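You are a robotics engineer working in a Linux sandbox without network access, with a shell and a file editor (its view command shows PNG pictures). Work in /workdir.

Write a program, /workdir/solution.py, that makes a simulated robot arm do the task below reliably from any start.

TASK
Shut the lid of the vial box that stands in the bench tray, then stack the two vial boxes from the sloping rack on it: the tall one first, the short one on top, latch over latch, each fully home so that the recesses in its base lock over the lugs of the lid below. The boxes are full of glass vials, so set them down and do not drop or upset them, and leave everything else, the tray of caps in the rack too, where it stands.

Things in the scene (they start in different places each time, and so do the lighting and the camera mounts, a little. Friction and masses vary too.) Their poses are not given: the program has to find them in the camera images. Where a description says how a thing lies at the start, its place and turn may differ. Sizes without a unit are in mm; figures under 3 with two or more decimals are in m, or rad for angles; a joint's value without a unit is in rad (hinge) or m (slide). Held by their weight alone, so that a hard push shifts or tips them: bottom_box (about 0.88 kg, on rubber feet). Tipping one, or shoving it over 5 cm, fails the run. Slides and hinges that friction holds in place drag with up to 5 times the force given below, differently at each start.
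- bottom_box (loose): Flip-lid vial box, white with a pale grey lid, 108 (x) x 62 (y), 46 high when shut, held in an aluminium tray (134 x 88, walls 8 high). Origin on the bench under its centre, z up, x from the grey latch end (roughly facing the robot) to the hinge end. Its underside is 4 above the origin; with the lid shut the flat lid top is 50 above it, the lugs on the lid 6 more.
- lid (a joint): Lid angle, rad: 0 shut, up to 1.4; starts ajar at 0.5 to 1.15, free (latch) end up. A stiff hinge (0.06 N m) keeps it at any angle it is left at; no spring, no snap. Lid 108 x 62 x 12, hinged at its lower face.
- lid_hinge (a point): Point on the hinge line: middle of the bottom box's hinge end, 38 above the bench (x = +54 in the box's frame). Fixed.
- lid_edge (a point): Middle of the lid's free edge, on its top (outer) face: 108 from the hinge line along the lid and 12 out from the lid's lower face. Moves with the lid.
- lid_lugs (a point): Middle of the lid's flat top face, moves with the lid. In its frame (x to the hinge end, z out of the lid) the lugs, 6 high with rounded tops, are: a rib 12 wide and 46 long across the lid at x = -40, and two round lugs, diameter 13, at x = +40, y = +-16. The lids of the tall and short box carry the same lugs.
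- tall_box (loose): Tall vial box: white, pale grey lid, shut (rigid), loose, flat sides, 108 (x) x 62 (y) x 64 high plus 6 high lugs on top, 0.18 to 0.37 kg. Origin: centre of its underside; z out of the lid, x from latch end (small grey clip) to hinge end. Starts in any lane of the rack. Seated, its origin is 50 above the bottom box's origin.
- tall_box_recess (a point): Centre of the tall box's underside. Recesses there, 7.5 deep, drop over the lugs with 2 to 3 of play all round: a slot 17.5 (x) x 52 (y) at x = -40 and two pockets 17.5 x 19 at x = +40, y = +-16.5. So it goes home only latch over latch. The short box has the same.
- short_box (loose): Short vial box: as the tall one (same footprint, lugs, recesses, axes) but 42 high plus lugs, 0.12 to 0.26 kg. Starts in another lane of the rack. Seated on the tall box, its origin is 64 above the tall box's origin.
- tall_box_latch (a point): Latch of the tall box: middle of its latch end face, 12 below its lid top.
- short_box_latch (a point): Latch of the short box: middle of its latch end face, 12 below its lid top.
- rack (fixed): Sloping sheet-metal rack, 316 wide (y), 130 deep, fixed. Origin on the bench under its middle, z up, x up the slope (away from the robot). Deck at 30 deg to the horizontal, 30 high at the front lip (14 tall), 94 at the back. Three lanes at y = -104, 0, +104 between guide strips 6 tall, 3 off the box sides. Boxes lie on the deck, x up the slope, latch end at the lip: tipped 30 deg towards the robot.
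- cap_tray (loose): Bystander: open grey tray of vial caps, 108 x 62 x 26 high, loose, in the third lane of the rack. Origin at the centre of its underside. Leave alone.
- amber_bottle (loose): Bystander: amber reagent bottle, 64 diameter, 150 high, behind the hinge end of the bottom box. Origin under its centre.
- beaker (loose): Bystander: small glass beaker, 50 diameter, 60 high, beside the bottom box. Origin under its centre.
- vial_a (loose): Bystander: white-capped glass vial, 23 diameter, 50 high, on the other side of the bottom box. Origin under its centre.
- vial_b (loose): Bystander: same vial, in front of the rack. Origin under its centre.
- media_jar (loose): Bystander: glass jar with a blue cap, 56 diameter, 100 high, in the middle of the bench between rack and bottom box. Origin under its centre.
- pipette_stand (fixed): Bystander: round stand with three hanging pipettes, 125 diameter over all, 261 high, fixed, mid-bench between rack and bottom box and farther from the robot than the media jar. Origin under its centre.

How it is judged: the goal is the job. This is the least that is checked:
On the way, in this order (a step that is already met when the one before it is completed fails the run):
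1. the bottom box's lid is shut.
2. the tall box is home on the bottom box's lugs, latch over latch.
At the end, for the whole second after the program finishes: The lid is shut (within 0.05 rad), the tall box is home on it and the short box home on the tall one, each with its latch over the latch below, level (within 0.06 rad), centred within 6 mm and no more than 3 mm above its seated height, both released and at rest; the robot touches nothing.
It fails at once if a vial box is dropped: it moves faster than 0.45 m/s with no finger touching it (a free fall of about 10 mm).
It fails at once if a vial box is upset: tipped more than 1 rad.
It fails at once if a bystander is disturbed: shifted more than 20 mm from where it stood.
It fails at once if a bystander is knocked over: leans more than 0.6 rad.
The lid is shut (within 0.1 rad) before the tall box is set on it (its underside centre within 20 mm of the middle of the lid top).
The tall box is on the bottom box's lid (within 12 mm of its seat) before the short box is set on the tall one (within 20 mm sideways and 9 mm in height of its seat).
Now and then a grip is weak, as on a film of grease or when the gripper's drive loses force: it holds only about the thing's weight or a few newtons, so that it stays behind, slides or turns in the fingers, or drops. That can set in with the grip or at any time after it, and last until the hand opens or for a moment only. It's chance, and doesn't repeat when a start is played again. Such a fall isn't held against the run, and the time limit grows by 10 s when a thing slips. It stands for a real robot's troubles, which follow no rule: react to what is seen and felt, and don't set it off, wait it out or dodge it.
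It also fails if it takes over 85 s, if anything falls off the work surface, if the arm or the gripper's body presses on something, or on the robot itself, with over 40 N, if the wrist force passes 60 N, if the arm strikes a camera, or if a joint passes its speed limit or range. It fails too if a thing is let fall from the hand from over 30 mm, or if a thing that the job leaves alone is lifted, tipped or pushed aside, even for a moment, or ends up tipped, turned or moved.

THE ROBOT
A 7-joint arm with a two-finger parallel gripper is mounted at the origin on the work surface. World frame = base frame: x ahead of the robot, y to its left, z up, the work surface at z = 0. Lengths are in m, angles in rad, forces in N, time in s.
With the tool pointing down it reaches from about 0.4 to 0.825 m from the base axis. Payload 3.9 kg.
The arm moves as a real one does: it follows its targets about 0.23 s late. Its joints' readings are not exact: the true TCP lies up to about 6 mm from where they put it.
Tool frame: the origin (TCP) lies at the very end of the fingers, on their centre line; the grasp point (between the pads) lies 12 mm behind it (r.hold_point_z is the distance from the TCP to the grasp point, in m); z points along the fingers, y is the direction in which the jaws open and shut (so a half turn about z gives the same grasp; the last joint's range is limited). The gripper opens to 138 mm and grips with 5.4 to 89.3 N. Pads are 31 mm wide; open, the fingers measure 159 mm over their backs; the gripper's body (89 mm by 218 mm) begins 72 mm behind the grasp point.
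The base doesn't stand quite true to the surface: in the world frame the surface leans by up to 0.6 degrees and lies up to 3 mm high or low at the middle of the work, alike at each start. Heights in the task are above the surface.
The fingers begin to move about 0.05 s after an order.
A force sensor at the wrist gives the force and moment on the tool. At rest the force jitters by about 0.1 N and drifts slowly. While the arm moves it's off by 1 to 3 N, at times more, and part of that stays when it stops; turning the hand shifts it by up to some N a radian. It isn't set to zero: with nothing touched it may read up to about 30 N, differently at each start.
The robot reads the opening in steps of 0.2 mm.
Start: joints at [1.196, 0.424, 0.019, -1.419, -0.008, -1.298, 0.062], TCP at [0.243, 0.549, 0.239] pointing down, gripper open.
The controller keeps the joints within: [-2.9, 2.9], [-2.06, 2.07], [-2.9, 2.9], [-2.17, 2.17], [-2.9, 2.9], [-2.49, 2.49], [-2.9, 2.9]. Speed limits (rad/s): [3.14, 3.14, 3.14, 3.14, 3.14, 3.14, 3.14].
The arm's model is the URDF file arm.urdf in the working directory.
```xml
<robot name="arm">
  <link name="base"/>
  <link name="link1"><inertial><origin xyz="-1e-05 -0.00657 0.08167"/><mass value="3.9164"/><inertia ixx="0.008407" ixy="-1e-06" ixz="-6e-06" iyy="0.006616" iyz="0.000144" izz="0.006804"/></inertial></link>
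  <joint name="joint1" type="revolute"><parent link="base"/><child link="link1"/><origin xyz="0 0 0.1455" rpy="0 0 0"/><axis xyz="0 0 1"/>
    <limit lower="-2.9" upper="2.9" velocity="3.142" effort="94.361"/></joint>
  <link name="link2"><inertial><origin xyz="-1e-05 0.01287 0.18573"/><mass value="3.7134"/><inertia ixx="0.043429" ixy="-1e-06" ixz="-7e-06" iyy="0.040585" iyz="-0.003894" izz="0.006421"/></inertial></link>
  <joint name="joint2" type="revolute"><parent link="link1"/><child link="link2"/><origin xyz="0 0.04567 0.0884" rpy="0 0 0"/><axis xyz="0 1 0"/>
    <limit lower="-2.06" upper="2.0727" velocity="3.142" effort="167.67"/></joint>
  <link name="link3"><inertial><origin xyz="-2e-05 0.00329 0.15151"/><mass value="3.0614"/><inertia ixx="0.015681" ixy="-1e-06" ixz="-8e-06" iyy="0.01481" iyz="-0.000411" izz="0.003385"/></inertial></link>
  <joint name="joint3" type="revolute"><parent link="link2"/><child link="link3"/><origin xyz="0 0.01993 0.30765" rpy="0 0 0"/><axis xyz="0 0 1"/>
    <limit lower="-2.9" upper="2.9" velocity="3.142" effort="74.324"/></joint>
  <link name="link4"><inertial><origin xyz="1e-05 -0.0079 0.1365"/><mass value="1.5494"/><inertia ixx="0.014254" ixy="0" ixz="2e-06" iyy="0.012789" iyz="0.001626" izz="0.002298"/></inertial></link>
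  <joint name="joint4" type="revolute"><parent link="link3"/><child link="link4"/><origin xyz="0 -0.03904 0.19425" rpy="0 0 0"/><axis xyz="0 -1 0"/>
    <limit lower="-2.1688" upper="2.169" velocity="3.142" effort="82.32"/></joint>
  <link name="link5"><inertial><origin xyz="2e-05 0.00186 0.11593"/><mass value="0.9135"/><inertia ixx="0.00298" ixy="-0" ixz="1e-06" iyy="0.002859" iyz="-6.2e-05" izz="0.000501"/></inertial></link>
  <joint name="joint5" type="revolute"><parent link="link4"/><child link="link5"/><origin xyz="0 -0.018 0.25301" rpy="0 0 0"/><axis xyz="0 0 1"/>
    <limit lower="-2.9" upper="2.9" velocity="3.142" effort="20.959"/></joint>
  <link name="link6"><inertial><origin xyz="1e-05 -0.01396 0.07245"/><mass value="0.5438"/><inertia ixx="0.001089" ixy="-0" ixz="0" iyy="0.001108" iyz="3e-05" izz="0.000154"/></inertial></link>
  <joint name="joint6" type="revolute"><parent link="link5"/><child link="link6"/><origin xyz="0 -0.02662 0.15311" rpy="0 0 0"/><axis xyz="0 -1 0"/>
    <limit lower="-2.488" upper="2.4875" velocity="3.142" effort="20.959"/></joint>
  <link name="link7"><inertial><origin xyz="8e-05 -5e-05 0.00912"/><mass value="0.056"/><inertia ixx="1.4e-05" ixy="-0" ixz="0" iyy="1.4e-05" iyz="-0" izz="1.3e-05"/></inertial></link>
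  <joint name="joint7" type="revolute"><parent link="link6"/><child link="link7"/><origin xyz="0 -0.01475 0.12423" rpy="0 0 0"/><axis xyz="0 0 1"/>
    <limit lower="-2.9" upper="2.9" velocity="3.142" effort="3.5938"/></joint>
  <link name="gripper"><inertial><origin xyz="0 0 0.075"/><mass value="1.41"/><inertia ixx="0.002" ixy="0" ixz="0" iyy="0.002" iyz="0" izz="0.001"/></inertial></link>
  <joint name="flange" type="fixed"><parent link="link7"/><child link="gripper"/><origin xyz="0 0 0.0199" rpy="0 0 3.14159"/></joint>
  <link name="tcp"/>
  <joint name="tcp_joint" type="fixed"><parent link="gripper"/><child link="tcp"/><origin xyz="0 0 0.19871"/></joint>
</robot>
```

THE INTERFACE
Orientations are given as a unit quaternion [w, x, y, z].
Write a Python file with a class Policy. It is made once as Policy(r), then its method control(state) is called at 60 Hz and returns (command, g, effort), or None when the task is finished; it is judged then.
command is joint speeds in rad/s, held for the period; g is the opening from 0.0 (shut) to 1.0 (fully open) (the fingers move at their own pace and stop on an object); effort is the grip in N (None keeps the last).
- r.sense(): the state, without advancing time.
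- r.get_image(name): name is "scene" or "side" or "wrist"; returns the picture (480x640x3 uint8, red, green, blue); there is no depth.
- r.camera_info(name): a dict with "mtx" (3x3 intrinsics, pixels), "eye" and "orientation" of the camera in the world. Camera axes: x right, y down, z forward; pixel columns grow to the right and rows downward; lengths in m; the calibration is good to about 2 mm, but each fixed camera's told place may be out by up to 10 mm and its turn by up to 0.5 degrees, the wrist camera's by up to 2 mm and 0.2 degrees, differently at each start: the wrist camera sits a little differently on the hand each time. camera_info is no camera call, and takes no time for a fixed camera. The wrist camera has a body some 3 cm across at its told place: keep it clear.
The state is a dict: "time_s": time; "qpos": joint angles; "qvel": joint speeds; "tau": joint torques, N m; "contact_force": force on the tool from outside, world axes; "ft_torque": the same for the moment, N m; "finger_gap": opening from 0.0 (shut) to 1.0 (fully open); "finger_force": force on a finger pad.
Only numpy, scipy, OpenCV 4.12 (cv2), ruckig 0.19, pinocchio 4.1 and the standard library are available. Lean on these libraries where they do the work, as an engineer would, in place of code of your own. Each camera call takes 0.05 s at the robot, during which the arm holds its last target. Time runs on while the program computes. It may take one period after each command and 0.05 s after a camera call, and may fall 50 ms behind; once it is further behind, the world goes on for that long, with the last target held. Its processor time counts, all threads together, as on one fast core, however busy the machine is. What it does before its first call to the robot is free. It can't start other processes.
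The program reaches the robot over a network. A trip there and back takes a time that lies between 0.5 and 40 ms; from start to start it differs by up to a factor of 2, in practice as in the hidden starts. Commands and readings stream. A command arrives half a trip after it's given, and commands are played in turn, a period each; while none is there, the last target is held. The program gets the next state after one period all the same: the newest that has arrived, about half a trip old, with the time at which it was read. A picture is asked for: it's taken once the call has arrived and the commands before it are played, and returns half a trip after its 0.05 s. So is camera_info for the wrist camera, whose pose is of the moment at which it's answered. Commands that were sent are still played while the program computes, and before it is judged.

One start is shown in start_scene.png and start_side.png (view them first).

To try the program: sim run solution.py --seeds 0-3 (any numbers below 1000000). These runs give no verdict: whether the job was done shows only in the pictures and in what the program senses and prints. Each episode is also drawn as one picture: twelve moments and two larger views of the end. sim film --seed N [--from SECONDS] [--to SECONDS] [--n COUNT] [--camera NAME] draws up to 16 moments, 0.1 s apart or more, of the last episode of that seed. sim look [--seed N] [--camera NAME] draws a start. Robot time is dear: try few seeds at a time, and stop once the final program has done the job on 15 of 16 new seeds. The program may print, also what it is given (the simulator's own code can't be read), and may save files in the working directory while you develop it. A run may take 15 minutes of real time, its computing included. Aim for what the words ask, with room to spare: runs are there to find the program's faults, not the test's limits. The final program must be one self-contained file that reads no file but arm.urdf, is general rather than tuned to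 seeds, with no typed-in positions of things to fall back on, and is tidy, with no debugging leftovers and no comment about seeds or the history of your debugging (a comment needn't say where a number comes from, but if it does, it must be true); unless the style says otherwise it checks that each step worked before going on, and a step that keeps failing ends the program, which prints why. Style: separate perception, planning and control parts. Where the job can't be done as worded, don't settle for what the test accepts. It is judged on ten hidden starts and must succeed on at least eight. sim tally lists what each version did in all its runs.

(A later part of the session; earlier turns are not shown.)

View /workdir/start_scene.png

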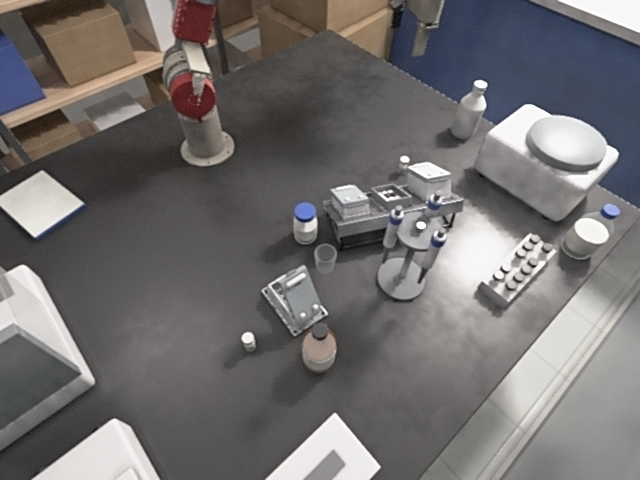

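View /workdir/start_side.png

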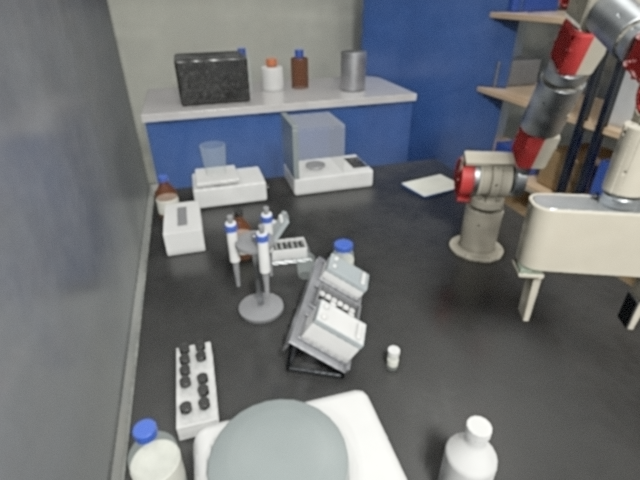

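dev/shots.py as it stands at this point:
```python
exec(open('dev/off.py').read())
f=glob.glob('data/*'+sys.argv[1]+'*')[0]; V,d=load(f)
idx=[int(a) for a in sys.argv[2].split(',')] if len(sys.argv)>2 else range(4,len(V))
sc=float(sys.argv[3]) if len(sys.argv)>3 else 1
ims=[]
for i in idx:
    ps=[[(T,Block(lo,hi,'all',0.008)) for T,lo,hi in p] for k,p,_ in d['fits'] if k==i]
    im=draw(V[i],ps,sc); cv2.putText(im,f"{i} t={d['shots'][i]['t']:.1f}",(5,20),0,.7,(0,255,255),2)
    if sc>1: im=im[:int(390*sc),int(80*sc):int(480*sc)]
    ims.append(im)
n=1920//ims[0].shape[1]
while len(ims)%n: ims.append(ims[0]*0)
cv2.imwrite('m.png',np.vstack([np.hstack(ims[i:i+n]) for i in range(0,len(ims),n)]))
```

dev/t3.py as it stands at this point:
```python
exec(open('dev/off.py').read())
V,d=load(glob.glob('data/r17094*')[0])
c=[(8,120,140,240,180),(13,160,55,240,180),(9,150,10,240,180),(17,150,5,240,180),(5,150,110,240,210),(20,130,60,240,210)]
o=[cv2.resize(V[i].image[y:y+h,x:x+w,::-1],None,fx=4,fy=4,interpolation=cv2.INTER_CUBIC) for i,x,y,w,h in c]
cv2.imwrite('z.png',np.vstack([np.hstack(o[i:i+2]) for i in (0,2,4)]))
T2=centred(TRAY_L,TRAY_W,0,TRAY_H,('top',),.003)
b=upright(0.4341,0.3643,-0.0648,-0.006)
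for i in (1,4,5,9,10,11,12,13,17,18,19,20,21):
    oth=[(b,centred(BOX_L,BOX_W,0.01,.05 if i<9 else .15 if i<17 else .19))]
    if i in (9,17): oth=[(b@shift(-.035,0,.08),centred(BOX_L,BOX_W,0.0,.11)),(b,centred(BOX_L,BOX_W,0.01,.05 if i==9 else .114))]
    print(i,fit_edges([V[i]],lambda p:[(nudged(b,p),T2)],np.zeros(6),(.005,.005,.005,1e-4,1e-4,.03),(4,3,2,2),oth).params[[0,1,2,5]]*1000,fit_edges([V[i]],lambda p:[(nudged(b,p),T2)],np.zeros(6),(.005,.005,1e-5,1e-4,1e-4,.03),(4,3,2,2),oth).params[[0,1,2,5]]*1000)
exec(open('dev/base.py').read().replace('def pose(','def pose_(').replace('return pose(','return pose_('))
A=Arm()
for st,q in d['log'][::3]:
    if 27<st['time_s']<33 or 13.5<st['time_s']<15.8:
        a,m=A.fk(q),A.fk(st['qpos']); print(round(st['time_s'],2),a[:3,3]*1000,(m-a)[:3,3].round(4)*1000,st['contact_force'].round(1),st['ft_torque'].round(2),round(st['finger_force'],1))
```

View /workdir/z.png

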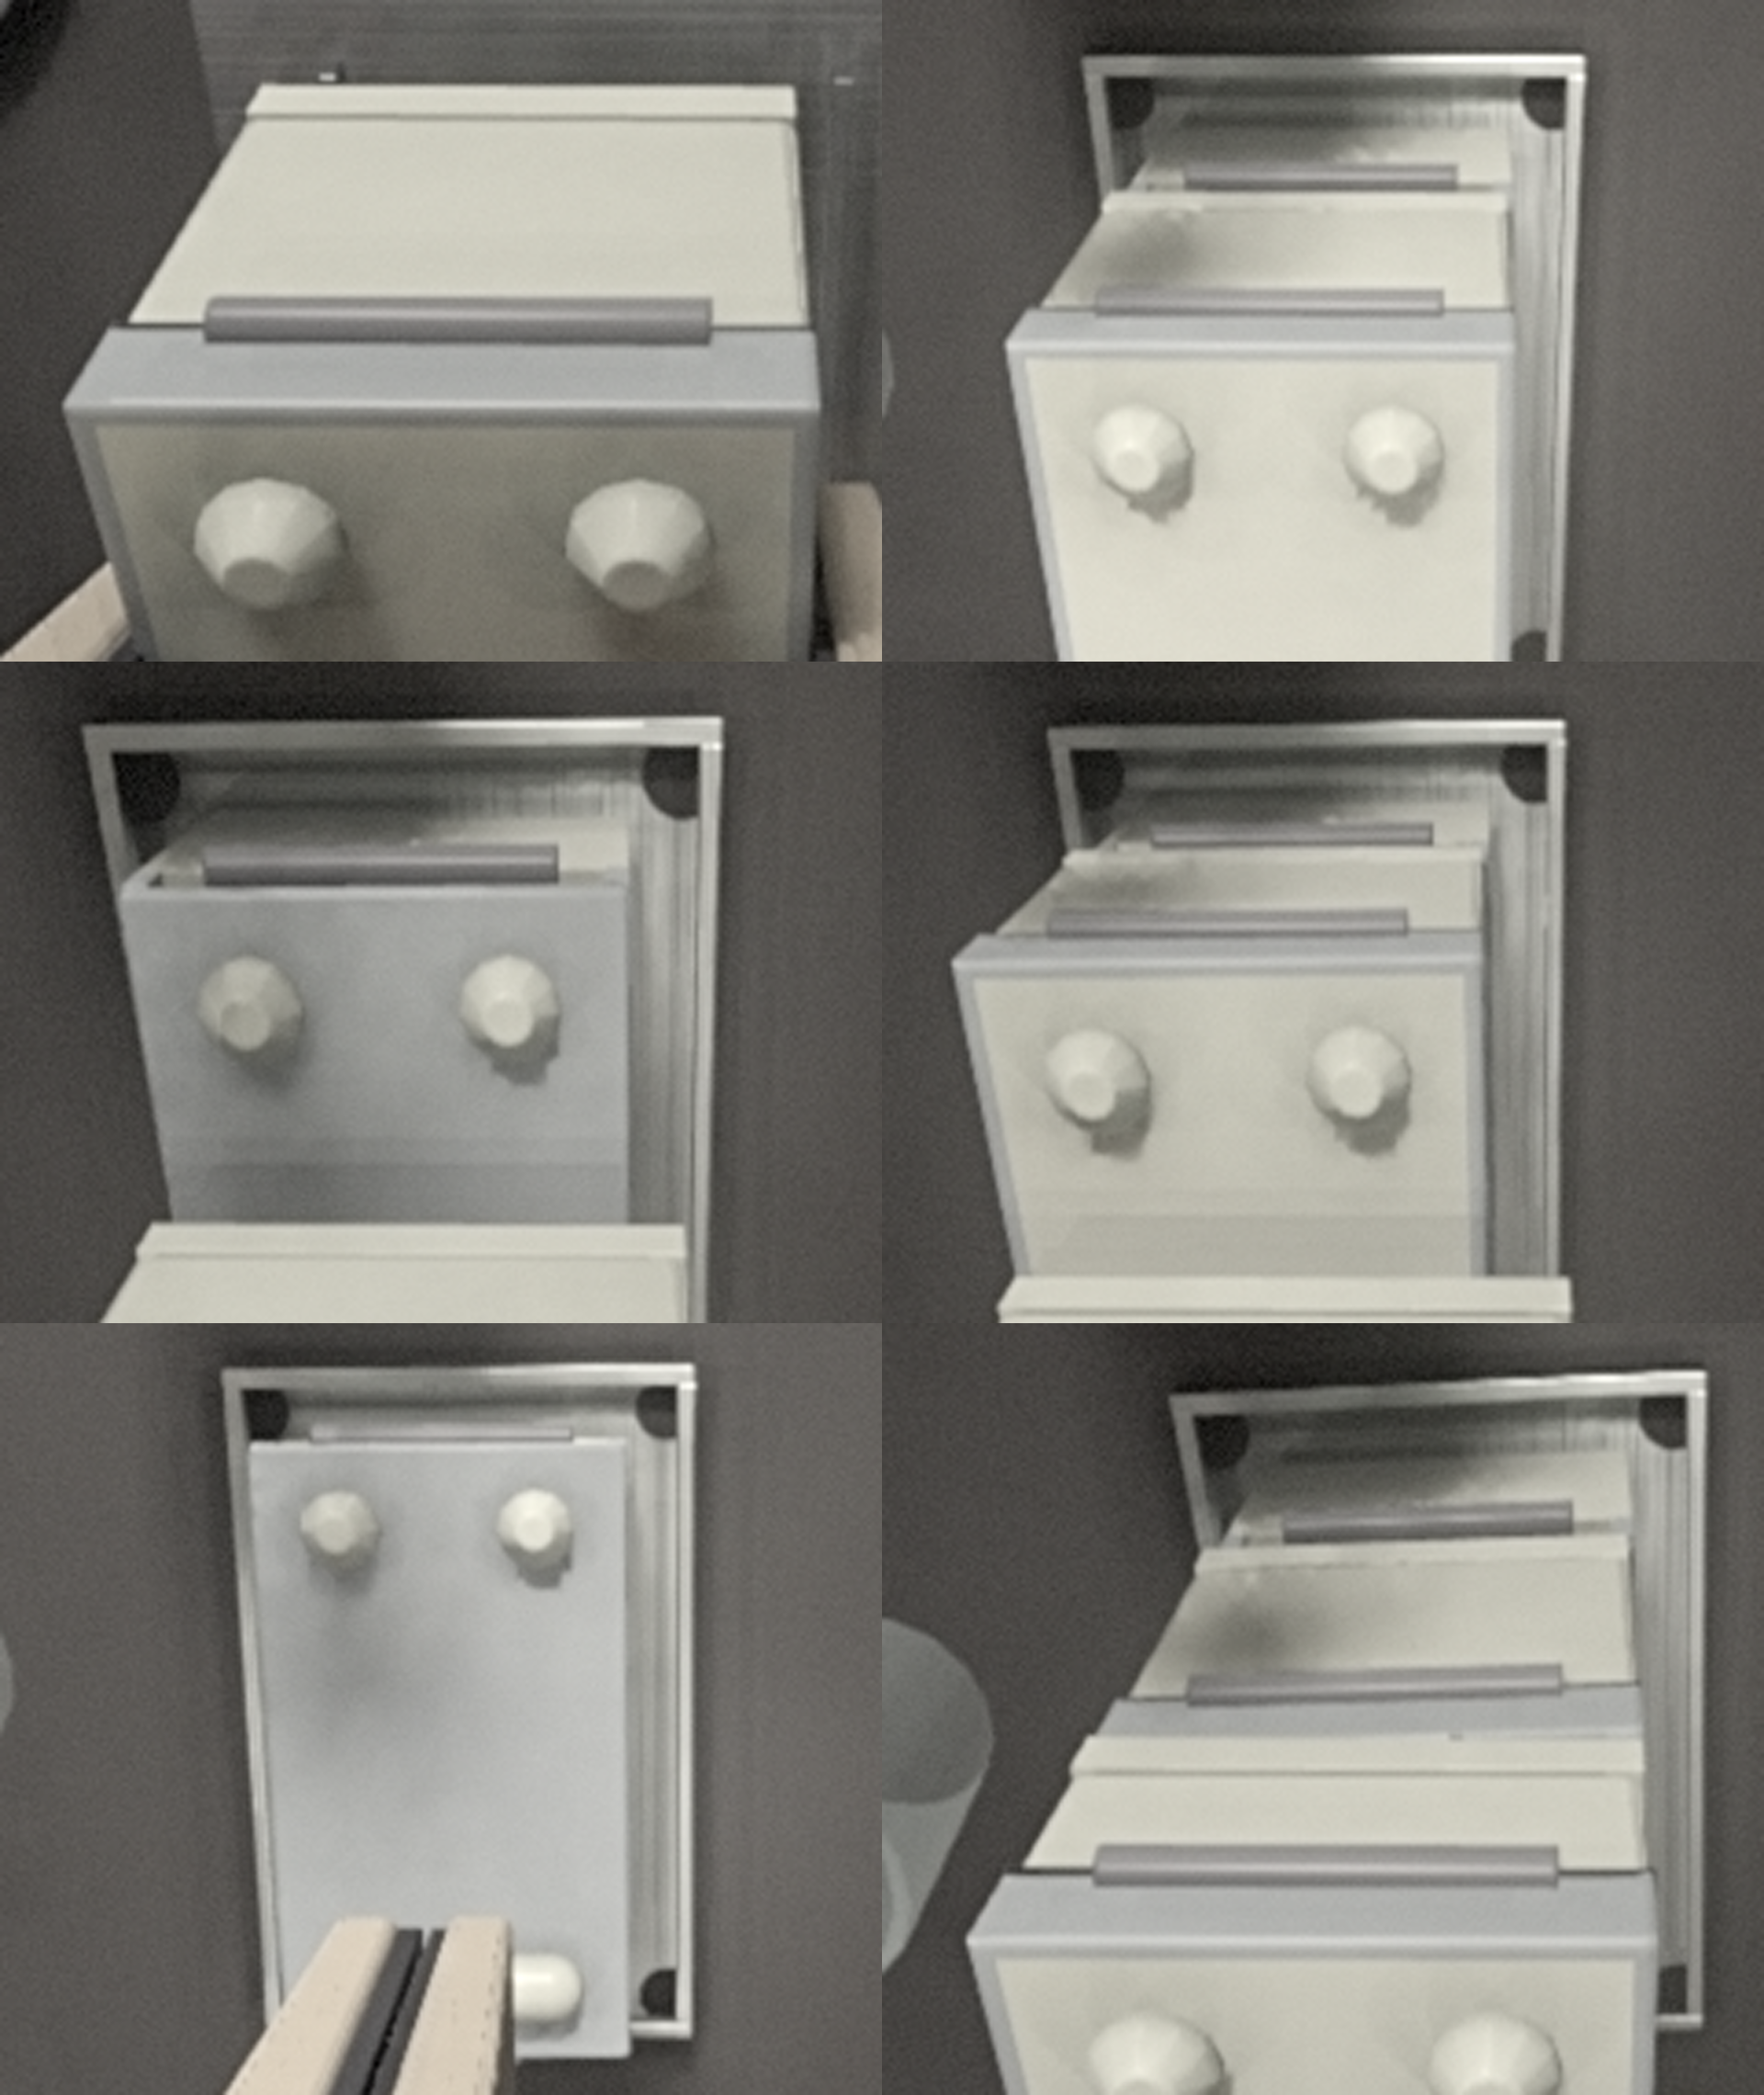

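```bash
cd /workdir; cat > dev/plot.py <<'E'
import pickle,glob,sys,numpy as np,cv2
from scipy.signal import lfilter
d=pickle.load(open(glob.glob('data/*'+sys.argv[1]+'*')[0],'rb'))
t=np.array([s['time_s'] for s,_ in d['log']]); q=np.array([s['qpos'] for s,_ in d['log']]); c=np.array([x for _,x in d['log']])
T=np.arange(0,t[-1],1/240); Q=np.array([np.interp(T,t,q[:,j]) for j in range(7)]).T
idx=np.clip(np.searchsorted(t,T,'right')-1,0,None); C=c[idx]
def model(j,dl,tau):
    a=np.exp(-1/240/tau); x=np.interp(T-dl,T,C[:,j]); return lfilter([1-a],[1,-a],x-x[0])+x[0]
best=[min((np.abs(model(j,dl,tau)-Q[:,j]).mean(),dl,tau) for dl in np.arange(0.03,.2,.01) for tau in np.arange(.05,.25,.01)) for j in range(7)]
print(np.round(best,4))
t0,t1=map(float,sys.argv[2:4]); W,H=1900,220; im=np.full((7*H,W,3),255,np.uint8); m=(T>t0)&(T<t1)
for j in range(7):
    M=model(j,*best[1][1:]); X=(T[m]-t0)/(t1-t0)*W
    for k in (-10,-5,0,5,10): cv2.line(im,(0,j*H+H//2+k*5),(W,j*H+H//2+k*5),(200,200,200) if k else (100,100,100))
    for y,col in (((Q[:,j]-M)*5000,(0,0,255)),(np.gradient(M)*240*100,(255,0,0))):
        cv2.polylines(im,[np.c_[X,j*H+H//2-np.clip(y[m],-H/2,H/2)].astype(np.int32)],False,col)
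for s in range(int(t0),int(t1)): cv2.putText(im,str(s),(int((s-t0)/(t1-t0)*W),12),0,.4,0)
cv2.imwrite('z.png',im)
E
python3 dev/plot.py r17094 0 53
```

View /workdir/z.png

```text
[[0.0057 0.12   0.12  ]
 [0.0019 0.1    0.14  ]
 [0.0071 0.03   0.05  ]
 [0.0021 0.1    0.15  ]
 [0.0036 0.1    0.17  ]
 [0.0024 0.08   0.17  ]
 [0.002  0.09   0.15  ]]
```

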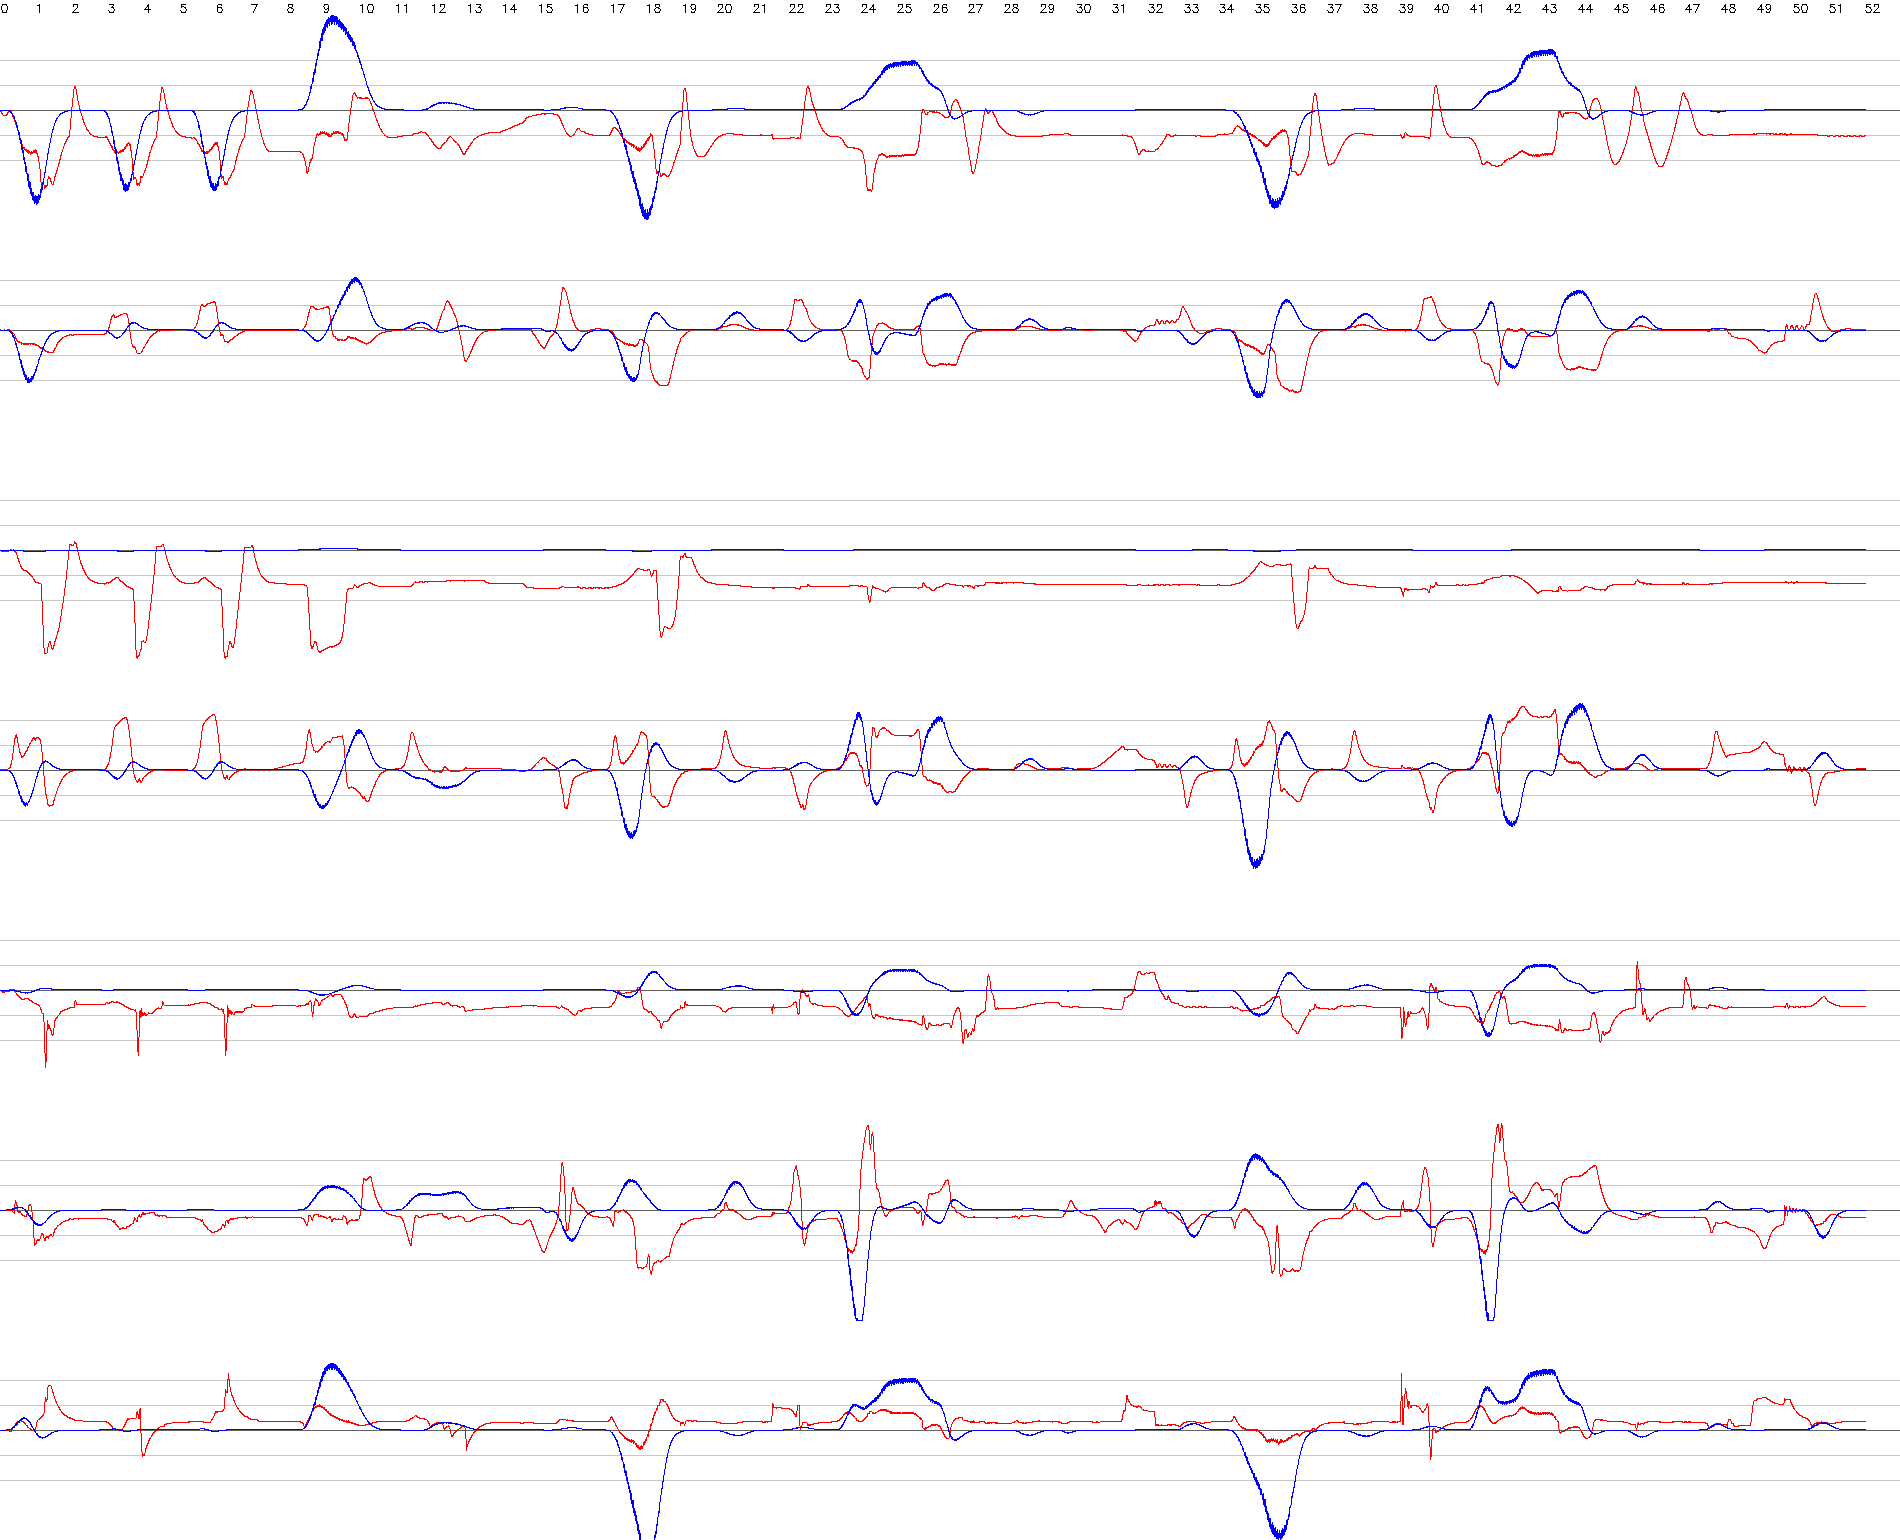

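```bash
cd /workdir; cat > dev/t4.py <<'E'
exec(open('dev/off.py').read())
V,d=load(glob.glob('data/r17094*')[0])
out=[]
for i,H in ((8,.064),(16,.042),(6,.064),(13,.064),(9,.046)):
    T=[p for k,p,_ in d['fits'] if k==i][-1][0][0]; v=V[i]
    # rectified hinge end face and top, 10 px per mm
    y,z=np.meshgrid(np.linspace(.036,-.036,361),np.linspace(-.006,.070,381))
    a=cv2.remap(v.image[...,::-1],v.project(apply(T,np.stack([y*0+.054,y,z],-1))).astype(np.float32),None,cv2.INTER_CUBIC)
    y,x=np.meshgrid(np.linspace(.036,-.036,361),np.linspace(.06,-.06,601))
    b=cv2.remap(v.image[...,::-1],v.project(apply(T,np.stack([x,y,y*0+H],-1))).astype(np.float32),None,cv2.INTER_CUBIC)
    for zz in (0,.0075,H-.012,H): a[int(round((zz+.006)*5000)),::6]=(0,0,255)
    for yy in (-31,-23,23,31): a[::6,180+yy*5]=(0,0,255)
    for yy in (-31,-29,29,31): b[::8,180+yy*5]=(0,0,255)
    for xx in (-54,-52,52,54): b[300+xx*5,::8]=(0,0,255)
    out.append(np.vstack([a,b])); print(i,apply(inverse(T),v.eye))
cv2.imwrite('z.png',np.hstack(out))
E
python3 dev/t4.py
```

View /workdir/z.png

```text
8 [ 0.1287 -0.0248  0.167 ]
16 [ 0.1297 -0.0235  0.1587]
6 [ 0.1616 -0.0288  0.2329]
13 [ 0.1232 -0.0266  0.2437]
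9 [ 0.0962 -0.0306  0.2427]
```

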